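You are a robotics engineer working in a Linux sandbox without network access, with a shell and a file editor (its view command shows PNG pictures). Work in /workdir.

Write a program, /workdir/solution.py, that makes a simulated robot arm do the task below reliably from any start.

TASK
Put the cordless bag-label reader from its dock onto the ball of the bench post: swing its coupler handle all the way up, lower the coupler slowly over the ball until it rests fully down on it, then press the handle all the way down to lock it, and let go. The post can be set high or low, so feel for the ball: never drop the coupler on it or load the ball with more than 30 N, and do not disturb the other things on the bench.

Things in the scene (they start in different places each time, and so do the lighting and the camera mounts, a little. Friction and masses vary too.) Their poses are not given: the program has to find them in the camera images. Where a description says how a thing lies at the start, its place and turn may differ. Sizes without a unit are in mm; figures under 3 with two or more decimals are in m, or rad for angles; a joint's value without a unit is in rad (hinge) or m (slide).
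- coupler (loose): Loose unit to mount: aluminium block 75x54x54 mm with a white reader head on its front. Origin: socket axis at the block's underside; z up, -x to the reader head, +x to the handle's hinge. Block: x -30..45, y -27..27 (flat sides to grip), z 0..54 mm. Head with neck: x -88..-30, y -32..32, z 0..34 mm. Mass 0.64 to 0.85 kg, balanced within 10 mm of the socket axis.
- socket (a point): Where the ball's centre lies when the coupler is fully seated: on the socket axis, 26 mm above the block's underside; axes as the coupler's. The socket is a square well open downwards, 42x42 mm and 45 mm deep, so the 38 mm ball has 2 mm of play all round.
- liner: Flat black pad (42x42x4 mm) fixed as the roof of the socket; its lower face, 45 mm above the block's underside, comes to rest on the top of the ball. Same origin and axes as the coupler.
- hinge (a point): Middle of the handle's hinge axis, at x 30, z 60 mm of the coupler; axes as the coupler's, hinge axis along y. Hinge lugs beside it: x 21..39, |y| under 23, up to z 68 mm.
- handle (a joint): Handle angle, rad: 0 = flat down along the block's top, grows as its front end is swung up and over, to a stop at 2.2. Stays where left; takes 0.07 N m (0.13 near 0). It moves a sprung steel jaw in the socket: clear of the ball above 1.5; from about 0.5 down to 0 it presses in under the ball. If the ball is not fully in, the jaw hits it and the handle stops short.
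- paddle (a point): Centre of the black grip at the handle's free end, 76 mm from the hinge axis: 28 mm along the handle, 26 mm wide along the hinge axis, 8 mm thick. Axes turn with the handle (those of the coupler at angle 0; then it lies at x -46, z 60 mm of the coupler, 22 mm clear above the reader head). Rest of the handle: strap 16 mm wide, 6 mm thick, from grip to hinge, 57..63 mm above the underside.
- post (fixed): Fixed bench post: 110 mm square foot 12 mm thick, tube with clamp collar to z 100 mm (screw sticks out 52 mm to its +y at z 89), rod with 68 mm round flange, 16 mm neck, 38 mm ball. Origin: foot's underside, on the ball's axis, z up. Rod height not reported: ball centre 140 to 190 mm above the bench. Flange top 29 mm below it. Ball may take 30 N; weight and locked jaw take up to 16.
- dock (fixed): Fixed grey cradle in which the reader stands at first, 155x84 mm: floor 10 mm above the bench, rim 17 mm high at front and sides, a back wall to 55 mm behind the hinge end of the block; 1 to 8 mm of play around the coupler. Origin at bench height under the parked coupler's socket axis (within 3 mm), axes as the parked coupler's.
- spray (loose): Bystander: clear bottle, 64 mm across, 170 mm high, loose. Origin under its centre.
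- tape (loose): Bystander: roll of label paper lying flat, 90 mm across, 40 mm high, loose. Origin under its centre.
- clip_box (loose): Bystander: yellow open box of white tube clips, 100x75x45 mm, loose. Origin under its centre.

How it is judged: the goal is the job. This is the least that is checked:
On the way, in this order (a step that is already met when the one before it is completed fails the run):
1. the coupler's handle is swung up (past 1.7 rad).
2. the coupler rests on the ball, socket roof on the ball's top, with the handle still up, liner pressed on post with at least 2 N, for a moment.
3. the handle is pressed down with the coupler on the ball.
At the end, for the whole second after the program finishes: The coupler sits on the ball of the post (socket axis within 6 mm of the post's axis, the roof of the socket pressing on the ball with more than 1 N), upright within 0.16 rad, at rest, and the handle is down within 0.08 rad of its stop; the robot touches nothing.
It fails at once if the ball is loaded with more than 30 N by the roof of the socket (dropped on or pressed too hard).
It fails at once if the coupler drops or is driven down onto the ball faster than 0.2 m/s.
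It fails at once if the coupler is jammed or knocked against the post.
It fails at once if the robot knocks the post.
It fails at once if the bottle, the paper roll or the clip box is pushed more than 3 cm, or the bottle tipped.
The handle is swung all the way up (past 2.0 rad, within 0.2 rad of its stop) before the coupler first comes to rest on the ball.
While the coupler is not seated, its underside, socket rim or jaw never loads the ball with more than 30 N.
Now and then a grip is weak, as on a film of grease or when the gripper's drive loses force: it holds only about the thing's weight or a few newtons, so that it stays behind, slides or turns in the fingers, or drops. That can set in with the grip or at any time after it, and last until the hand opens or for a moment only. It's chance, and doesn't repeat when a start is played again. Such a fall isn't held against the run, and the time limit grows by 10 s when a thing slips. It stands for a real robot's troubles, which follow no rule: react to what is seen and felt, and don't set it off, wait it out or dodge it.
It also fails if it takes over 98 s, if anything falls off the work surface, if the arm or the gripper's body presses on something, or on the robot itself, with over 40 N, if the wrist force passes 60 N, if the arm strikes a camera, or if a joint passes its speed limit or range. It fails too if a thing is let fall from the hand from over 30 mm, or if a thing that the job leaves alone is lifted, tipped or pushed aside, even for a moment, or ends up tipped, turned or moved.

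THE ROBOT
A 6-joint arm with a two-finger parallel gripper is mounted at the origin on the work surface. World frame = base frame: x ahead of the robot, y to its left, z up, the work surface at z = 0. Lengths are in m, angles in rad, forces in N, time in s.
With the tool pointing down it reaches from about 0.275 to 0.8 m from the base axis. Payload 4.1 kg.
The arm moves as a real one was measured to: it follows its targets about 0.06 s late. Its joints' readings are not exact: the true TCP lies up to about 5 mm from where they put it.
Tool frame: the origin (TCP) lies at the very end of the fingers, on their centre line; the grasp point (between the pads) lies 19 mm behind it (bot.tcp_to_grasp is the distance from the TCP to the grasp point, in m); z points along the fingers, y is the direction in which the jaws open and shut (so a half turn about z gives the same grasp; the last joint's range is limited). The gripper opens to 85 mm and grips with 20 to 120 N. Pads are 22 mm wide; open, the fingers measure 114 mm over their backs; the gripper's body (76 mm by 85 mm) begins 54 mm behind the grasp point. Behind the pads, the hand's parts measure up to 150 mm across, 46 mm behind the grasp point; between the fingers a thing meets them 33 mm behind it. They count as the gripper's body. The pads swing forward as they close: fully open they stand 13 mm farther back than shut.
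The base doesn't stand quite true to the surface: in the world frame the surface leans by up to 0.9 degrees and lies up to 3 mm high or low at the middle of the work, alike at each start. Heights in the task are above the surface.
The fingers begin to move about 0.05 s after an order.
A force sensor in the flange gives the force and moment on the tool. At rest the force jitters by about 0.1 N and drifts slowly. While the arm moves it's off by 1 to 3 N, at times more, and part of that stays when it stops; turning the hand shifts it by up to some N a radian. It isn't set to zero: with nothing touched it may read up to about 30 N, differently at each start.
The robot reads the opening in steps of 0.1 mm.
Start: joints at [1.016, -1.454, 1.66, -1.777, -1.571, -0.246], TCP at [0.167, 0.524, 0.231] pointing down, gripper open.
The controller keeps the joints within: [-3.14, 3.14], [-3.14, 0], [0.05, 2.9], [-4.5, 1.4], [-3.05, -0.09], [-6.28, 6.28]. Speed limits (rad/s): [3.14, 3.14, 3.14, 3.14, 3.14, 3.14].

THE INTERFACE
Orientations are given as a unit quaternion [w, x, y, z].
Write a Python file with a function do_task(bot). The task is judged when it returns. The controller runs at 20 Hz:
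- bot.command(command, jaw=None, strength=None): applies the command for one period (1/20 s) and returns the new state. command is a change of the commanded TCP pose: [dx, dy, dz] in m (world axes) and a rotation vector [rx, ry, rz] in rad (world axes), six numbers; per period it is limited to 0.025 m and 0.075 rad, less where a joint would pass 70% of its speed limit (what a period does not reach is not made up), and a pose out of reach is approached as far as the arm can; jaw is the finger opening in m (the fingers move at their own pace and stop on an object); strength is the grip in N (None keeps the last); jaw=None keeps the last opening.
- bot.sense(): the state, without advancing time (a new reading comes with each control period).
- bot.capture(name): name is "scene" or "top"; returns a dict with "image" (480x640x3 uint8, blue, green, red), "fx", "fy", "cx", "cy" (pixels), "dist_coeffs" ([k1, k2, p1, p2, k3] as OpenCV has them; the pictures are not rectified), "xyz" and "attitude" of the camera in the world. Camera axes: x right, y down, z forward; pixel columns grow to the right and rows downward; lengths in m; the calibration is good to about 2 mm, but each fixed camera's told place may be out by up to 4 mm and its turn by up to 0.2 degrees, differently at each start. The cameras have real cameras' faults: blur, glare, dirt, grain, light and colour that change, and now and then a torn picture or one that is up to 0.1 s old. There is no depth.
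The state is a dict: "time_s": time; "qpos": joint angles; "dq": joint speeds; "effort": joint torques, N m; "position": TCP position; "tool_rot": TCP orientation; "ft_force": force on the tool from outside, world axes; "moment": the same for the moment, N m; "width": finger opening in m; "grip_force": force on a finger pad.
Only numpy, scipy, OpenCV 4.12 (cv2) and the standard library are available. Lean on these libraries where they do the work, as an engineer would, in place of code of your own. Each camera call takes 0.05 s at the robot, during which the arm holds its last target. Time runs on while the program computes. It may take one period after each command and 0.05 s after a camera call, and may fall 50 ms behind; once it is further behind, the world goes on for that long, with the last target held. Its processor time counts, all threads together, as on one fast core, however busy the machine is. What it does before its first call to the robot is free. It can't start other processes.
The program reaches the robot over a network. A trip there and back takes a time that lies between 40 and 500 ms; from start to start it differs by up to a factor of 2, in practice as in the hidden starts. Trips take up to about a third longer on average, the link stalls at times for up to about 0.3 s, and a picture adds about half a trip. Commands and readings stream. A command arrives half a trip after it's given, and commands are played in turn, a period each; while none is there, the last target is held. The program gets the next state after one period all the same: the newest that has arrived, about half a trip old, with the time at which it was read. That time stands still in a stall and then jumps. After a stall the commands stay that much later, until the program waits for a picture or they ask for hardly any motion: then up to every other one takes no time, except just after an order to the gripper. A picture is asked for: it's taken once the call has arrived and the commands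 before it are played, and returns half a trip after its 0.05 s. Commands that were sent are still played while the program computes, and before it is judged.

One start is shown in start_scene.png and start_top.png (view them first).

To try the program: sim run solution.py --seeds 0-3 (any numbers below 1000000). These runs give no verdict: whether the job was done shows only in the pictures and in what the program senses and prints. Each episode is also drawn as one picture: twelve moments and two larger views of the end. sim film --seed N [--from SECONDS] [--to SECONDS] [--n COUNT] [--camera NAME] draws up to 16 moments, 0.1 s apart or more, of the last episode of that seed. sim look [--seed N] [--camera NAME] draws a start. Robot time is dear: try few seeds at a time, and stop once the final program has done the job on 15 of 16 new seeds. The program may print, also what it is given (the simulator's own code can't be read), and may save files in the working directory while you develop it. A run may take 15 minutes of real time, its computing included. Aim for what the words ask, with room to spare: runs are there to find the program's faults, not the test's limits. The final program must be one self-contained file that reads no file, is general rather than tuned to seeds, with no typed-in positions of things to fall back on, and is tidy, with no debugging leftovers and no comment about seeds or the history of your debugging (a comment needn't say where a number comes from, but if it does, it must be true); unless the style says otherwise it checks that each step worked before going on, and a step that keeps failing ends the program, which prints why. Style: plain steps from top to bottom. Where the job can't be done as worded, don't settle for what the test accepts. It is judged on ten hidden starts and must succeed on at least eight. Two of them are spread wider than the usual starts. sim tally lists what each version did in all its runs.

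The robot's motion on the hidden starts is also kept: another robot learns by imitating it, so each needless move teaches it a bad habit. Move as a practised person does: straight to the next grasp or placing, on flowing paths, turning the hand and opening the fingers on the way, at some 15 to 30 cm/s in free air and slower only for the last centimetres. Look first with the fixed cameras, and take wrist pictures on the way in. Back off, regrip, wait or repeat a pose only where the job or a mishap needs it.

View /workdir/start_scene.png

View /workdir/start_top.png

```bash
cd /workdir; ls -la; sim --help; sim run --help; sim look --help; sim film --help; nproc; python3 -V; python3 -c "import matplotlib; print('mpl')"
```

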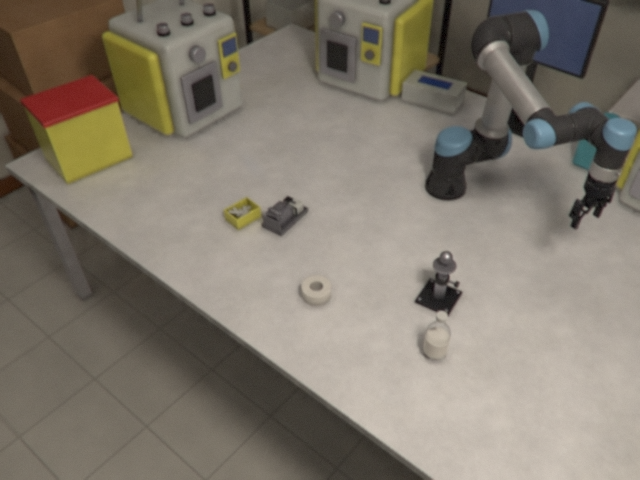

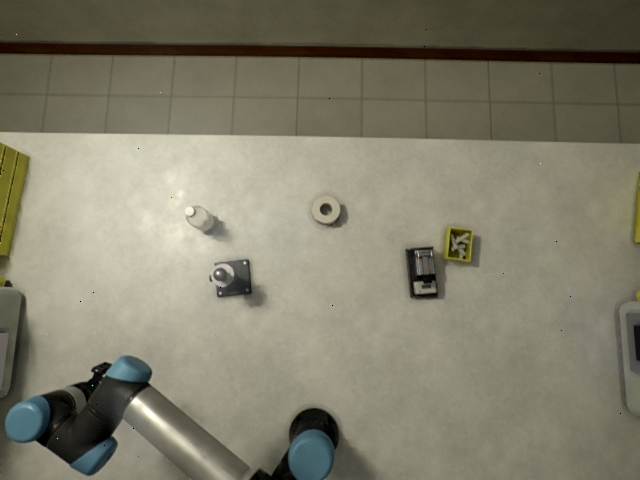

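```text
total 736
drwxr-xr-x  3 agent agent   4096 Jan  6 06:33 .
drwxr-xr-x 23 root  root    4096 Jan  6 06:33 ..
drwxr-xr-x  2 agent agent   4096 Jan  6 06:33 pics
-rw-r--r--  1 agent agent 365828 Jan  1  1970 start_scene.png
-rw-r--r--  1 agent agent 370953 Jan  1  1970 start_top.png
usage: sim [-h] {run,look,film,tally} ...

positional arguments:
  {run,look,film,tally}

options:
  -h, --help            show this help message and exit
usage: sim run [-h] [--seeds SEEDS] [--film] program

positional arguments:
  program

options:
  -h, --help     show this help message and exit
  --seeds SEEDS
  --film
usage: sim look [-h] [--seed SEED] [--camera CAMERA]

options:
  -h, --help       show this help message and exit
  --seed SEED
  --camera CAMERA
usage: sim film [-h] [--seed SEED] [--from START] [--to STOP] [--n N]
                [--camera CAMERA]

options:
  -h, --help       show this help message and exit
  --seed SEED
  --from START
  --to STOP
  --n N
  --camera CAMERA
4
Python 3.13.15
Traceback (most recent call last):
  File "<string>", line 1, in <module>
    import matplotlib; print('mpl')
    ^^^^^^^^^^^^^^^^^
ModuleNotFoundError: No module named 'matplotlib'
```

```bash
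cd /workdir; mkdir -p data; cat > grab.py <<'E'
import numpy as np, pickle, time, os
def do_task(bot):
    s=bot.sense(); print(s, bot.tcp_to_grasp, [a for a in dir(bot) if not a.startswith('_')])
    out=[]
    for i in range(3):
        for n in ('top','scene'):
            c=bot.capture(n); out.append((n,c)); print(n,bot.sense()['time_s'])
    for n,c in out[:2]: print({k:v for k,v in c.items() if k!='image'})
    k=len(os.listdir('/workdir/data'))
    pickle.dump(out,open(f'/workdir/data/g{k:02d}.pkl','wb'))
E
time sim run grab.py --seeds 0; ls data pics; time sim look --seed 1 --camera top; ls pics
```

```text
seed 0: ran (2.46 s)
  peaks (forces smoothed over 0.04 s; joint_speed as a share of its limit): {'wrist_N': 0.03, 'joint_speed': 0.0}
  printed:
    {'time_s': 0.0, 'qpos': array([ 1.015896, -1.4535  ,  1.660008, -1.777296, -1.5708  , -0.246108]), 'dq': array([ 0.00046023, -0.00024878, -0.00051844, -0.00036546, -0.00069346,
            0.00024962]), 'effort': array([-1.45396415e-01, -2.76424620e+01, -2.27251188e+01, -2.54799190e+00,
           -5.45260742e-03,  7.31917975e-03]), 'position': array([0.16713646, 0.52396816, 0.23130186]), 'tool_rot': array([ 3.26542640e-06,  8.07436780e-01,  5.89954106e-01, -3.16922351e-06]), 'ft_force': array([  5.97993887,  11.23426788, -18.80086513]), 'moment': array([ 0.28029717, -0.35599492, -0.12207545]), 'grip_force': 0.0, 'width': 0.085396} 0.0187 ['Unreachable', 'capture', 'command', 'sense', 'tcp_to_grasp']
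    top 0.1417
    scene 0.3833
    top 0.5583
    scene 0.7417
    top 0.925
    scene 1.1083
    {'fx': 432.1133333333333, 'fy': 431.56666666666666, 'cx': 324.15333333333336, 'cy': 239.78666666666666, 'dist_coeffs': array([-0.0562 ,  0.06441,  0.0006 ,  0.00081, -0.02084]), 'xyz': array([ 0.36967995, -0.04261181,  1.37801751]), 'attitude': array([ 0.05578619, -0.70281742,  0.70669592, -0.05929968])}
    {'fx': 605.0666666666666, 'fy': 605.0666666666666, 'cx': 336.3, 'cy': 253.76666666666665, 'dist_coeffs': array([-0.0024,  0.    ,  0.    ,  0.    ,  0.    ]), 'xyz': array([1.58061714, 0.78577995, 1.3984698 ]), 'attitude': array([-0.16412819,  0.3949633 ,  0.8379341 , -0.33901677])}
1 run
data:
g00.pkl

pics:
picture: /workdir/pics/look_1.png
look_1.png

real	0m13.804s
user	0m0.028s
sys	0m0.008s

real	0m5.667s
user	0m0.033s
sys	0m0.005s
```

```bash
cd /workdir; sed -i 's/^    s=bot.sense.*$//; s/; print(n,bot.*$//; s/^    for n,c in out\[:2\].*$//' grab.py; sed -i 's/k=len(os.*/k=int(abs(out[0][1]["xyz"][0])*1e7)%100000/; s/{k:02d}/{k:05d}/' grab.py; rm data/*; for s in $(seq 0 11); do sim run grab.py --seeds $s | head -1; f=$(ls data/g*.pkl); mv $f data/s$s.pkl; done; ls data
cat > view.py <<'E'
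import pickle,cv2,numpy as np,sys
from scipy.spatial.transform import Rotation as R
def proj(c,P):
    Rm=R.from_quat(c['attitude'],scalar_first=True).as_matrix()
    K=np.array([[c['fx'],0,c['cx']],[0,c['fy'],c['cy']],[0,0,1]])
    return cv2.projectPoints((np.asarray(P,float).reshape(-1,3)-c['xyz'])@Rm,np.zeros(3),np.zeros(3),K,c['dist_coeffs'])[0].reshape(-1,2)
if __name__=='__main__':
  for n,j in (('top',0),('scene',1)):
    ims=[pickle.load(open(f'data/s{s}.pkl','rb'))[j][1]['image'] for s in range(12)]
    cv2.imwrite(f'pics/all_{n}.png',np.vstack([np.hstack(ims[i:i+3]) for i in range(0,12,3)]))
E
python3 view.py
```

View /workdir/pics/all_top.png

View /workdir/pics/all_scene.png

```text
seed 0: ran (2.46 s)
seed 1: ran (2.33 s)
seed 2: ran (2.69 s, 0.08 s of it while the program computed)
seed 3: ran (2.31 s)
seed 4: ran (2.56 s)
seed 5: ran (2.2 s)
seed 6: ran (2.13 s)
seed 7: ran (2.23 s)
seed 8: ran (2.36 s)
seed 9: ran (2.24 s)
seed 10: ran (2.43 s)
seed 11: ran (2.21 s)
s0.pkl
s1.pkl
s10.pkl
s11.pkl
s2.pkl
s3.pkl
s4.pkl
s5.pkl
s6.pkl
s7.pkl
s8.pkl
s9.pkl
```

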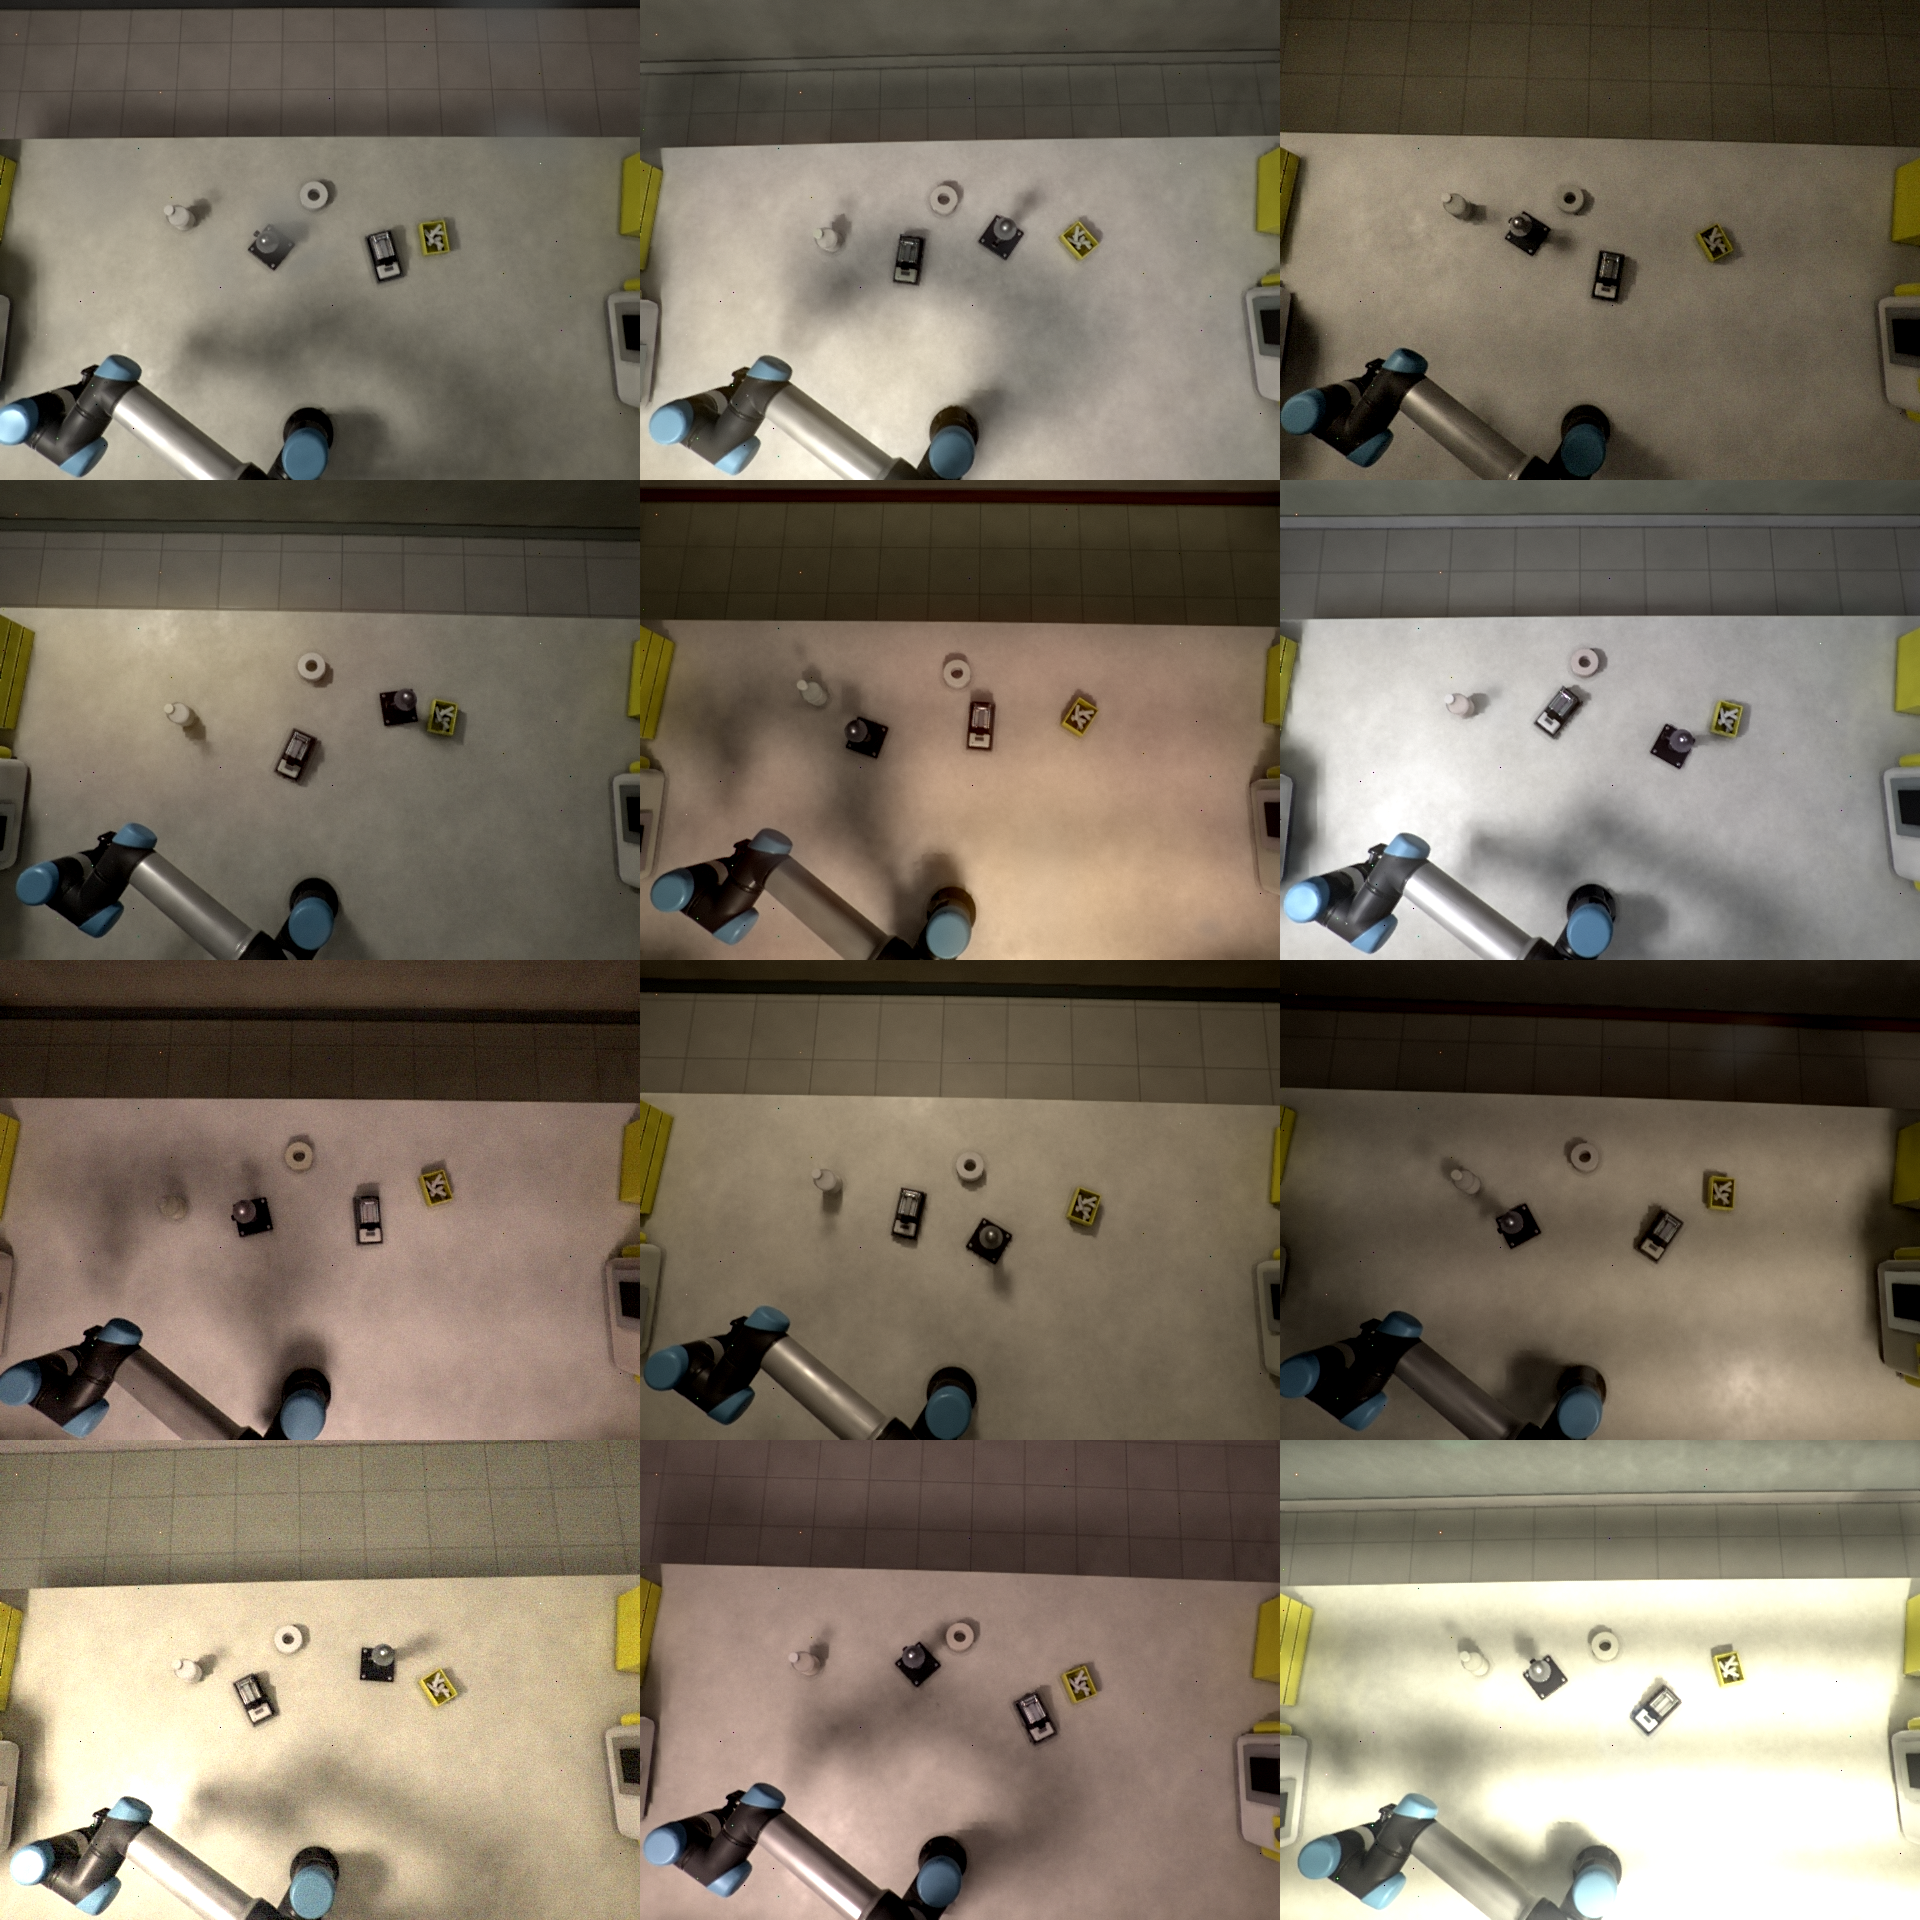

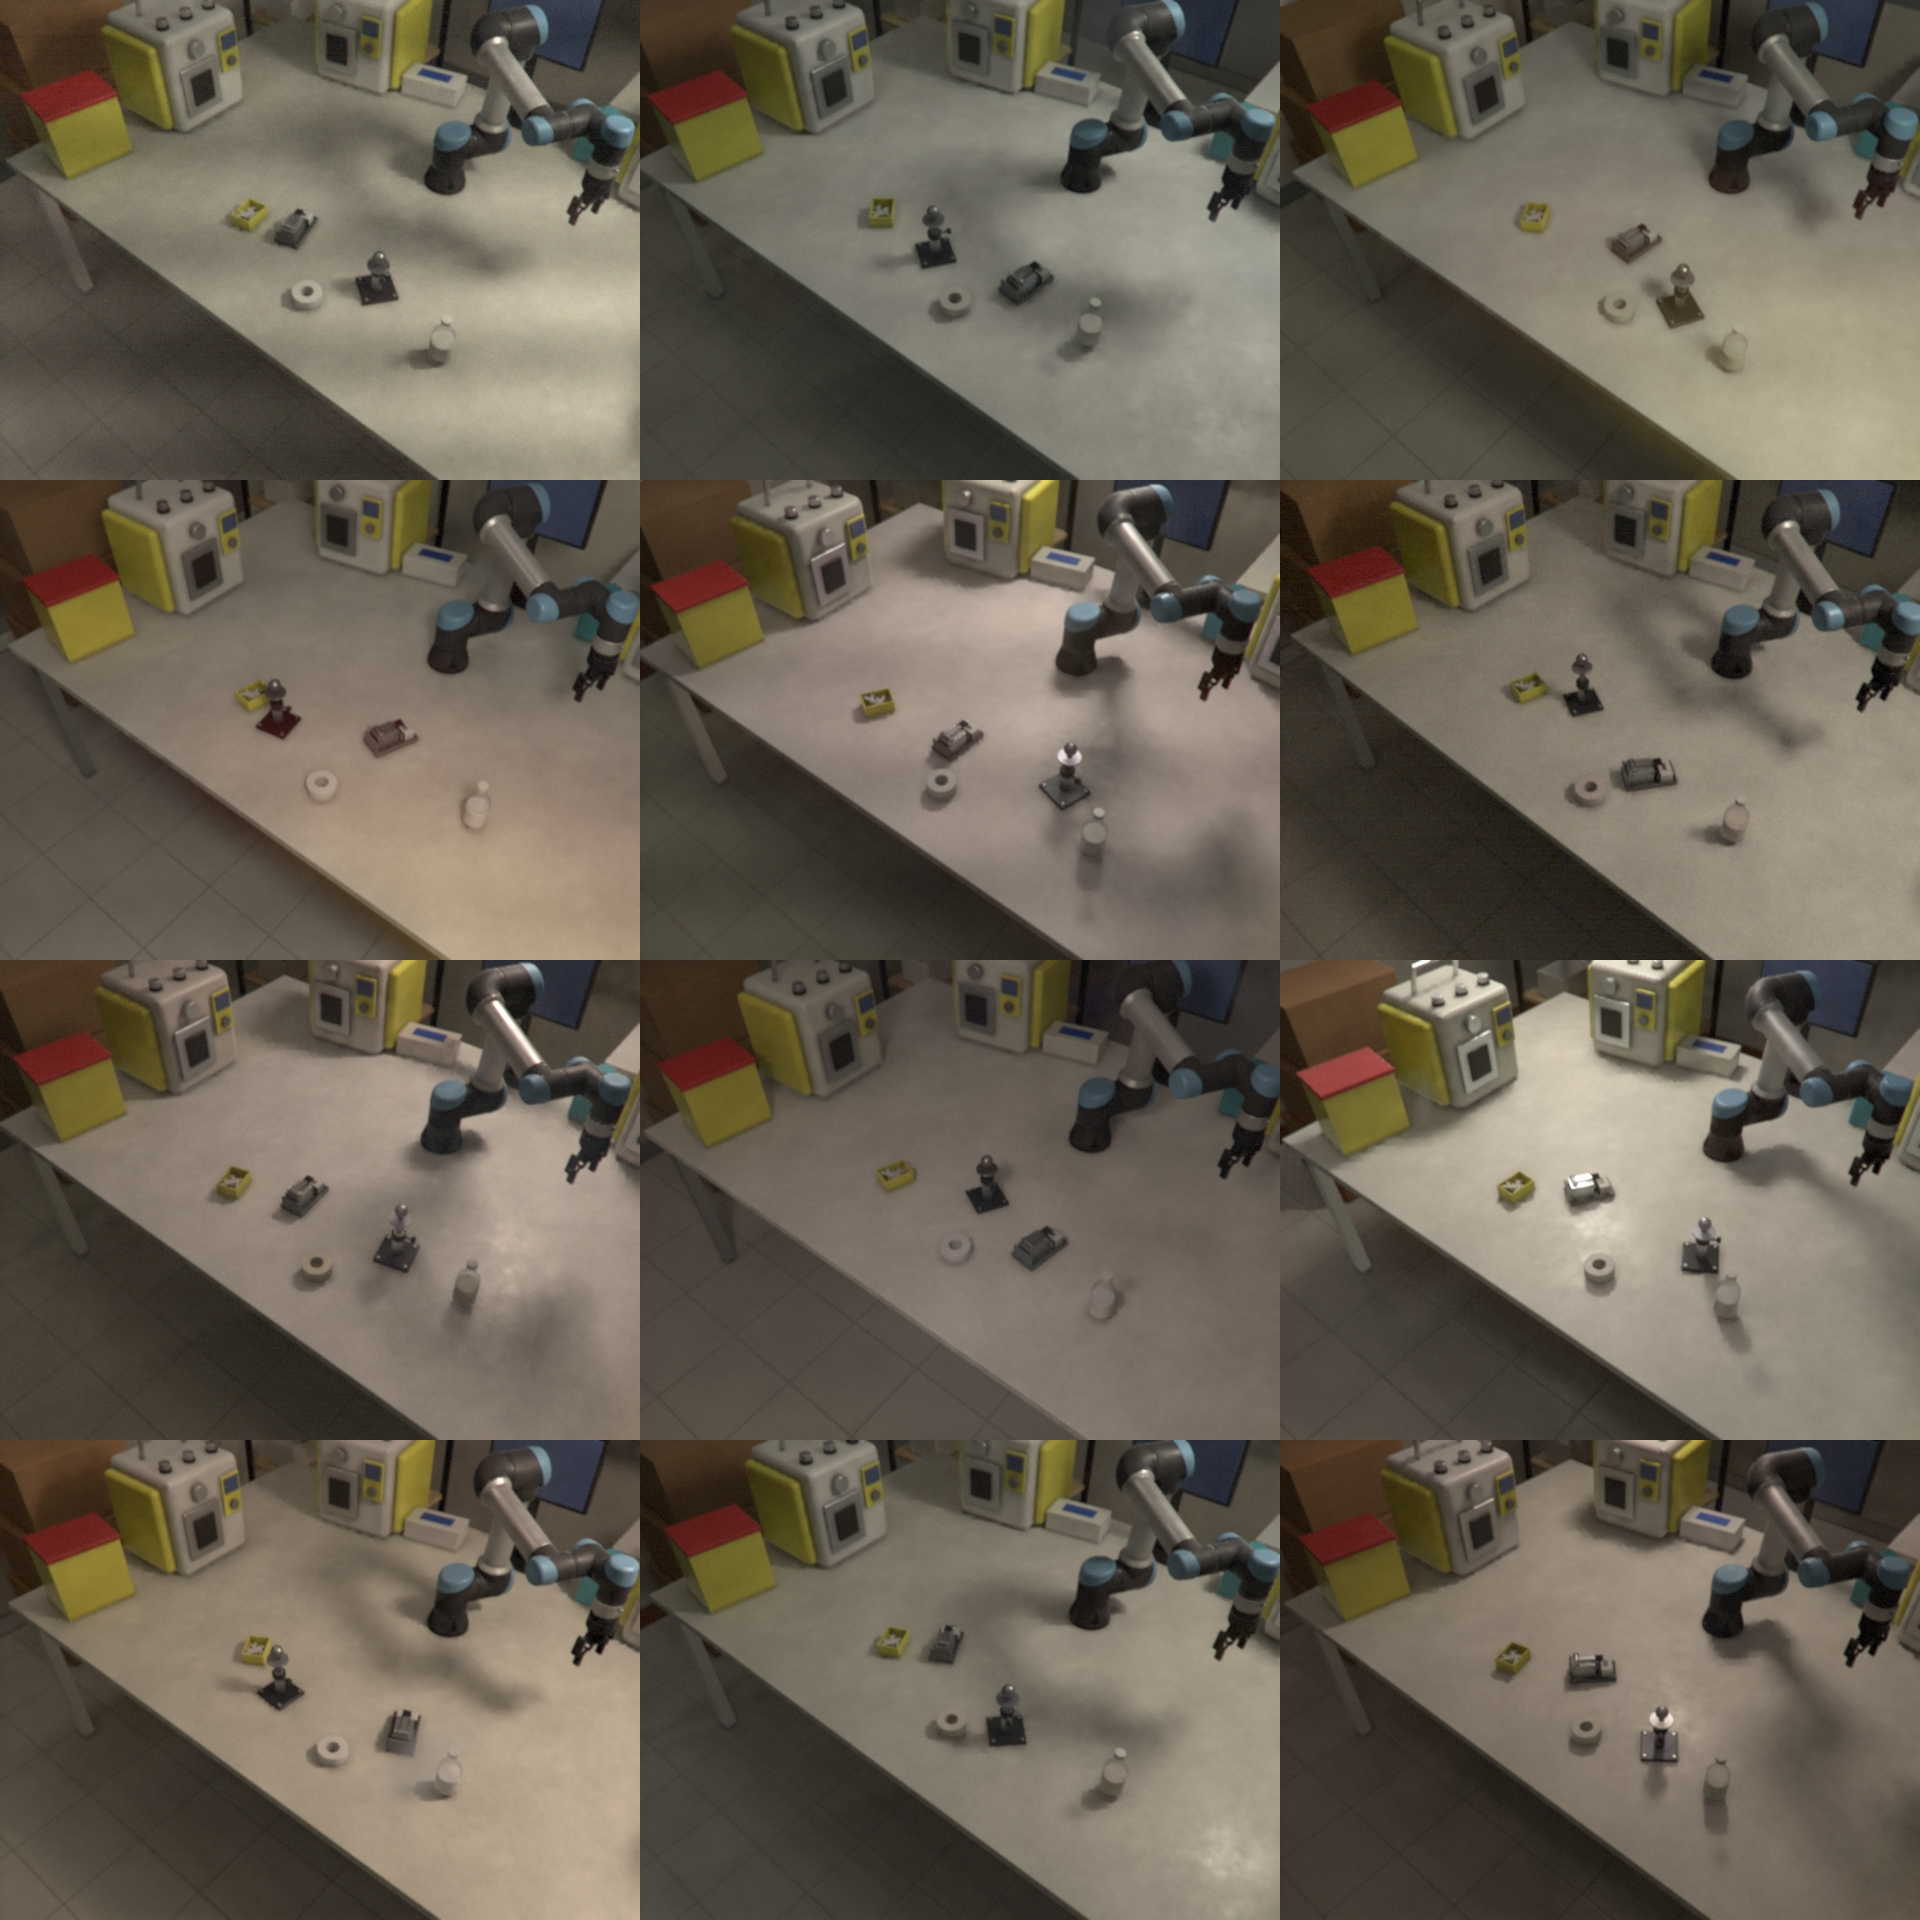

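```bash
cd /workdir; cat > crops.py <<'E'
from view import *
D=[(385,255),(268,258),(328,276),(297,275),(341,245),(278,232),(369,260),(268,254),(380,273),(254,259),(395,277),(375,268)]
P=[(270,246),(361,236),(247,233),(399,227),(226,257),(392,265),(252,257),(349,281),(238,266),(378,223),(277,224),(265,237)]
def back(c,uv,z):
    K=np.array([[c['fx'],0,c['cx']],[0,c['fy'],c['cy']],[0,0,1]])
    n=cv2.undistortPoints(np.array([[uv]],float),K,c['dist_coeffs'])[0,0]
    d=R.from_quat(c['attitude'],scalar_first=True).apply([*n,1]); return c['xyz']+d*(z-c['xyz'][2])/d[2]
if __name__=='__main__':
 for nm,L in (('dock',D),('post',P)):
  T=[]
  for s in range(12):
    o=pickle.load(open(f'data/s{s}.pkl','rb')); p=back(o[0][1],L[s],0.02); print(nm,s,p.round(3),np.hypot(*p[:2]).round(3))
    for j in (0,1):
        im=np.mean([o[j+2*k][1]['image'] for k in range(3)],0).astype(np.float32)
        uv=proj(o[j][1],p+[0,0,0.05*(nm=='post')])[0]
        c=cv2.getRectSubPix(im,(80,80),tuple(uv)); c=c/np.percentile(c,95)
        T.append(cv2.resize(np.clip(c,0,1)**0.7*255,None,fx=4,fy=4,interpolation=cv2.INTER_CUBIC))
  cv2.imwrite(f'pics/c_{nm}.png',np.vstack([np.hstack(T[i:i+6]) for i in range(0,24,6)]))
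E
python3 crops.py
```

View /workdir/pics/c_dock.png

View /workdir/pics/c_post.png

```text
dock 0 [ 0.543 -0.243  0.02 ] 0.595
dock 1 [0.536 0.145 0.02 ] 0.555
dock 2 [ 0.479 -0.064  0.02 ] 0.483
dock 3 [0.457 0.062 0.02 ] 0.461
dock 4 [ 0.579 -0.086  0.02 ] 0.585
dock 5 [0.611 0.101 0.02 ] 0.619
dock 6 [ 0.533 -0.196  0.02 ] 0.568
dock 7 [0.539 0.153 0.02 ] 0.56
dock 8 [ 0.488 -0.237  0.02 ] 0.543
dock 9 [0.543 0.184 0.02 ] 0.573
dock 10 [ 0.455 -0.285  0.02 ] 0.537
dock 11 [ 0.497 -0.191  0.02 ] 0.532
post 0 [0.574 0.122 0.02 ] 0.587
post 1 [ 0.602 -0.157  0.02 ] 0.622
post 2 [0.614 0.201 0.02 ] 0.646
post 3 [ 0.62  -0.265  0.02 ] 0.675
post 4 [0.535 0.287 0.02 ] 0.607
post 5 [ 0.499 -0.263  0.02 ] 0.564
post 6 [0.538 0.178 0.02 ] 0.567
post 7 [ 0.46  -0.107  0.02 ] 0.472
post 8 [0.499 0.216 0.02 ] 0.544
post 9 [ 0.652 -0.222  0.02 ] 0.688
post 10 [0.618 0.101 0.02 ] 0.626
post 11 [0.601 0.166 0.02 ] 0.623
[ WARN:0@1.588] global loadsave.cpp:1063 imwrite_ Unsupported depth image for selected encoder is fallbacked to CV_8U.
```

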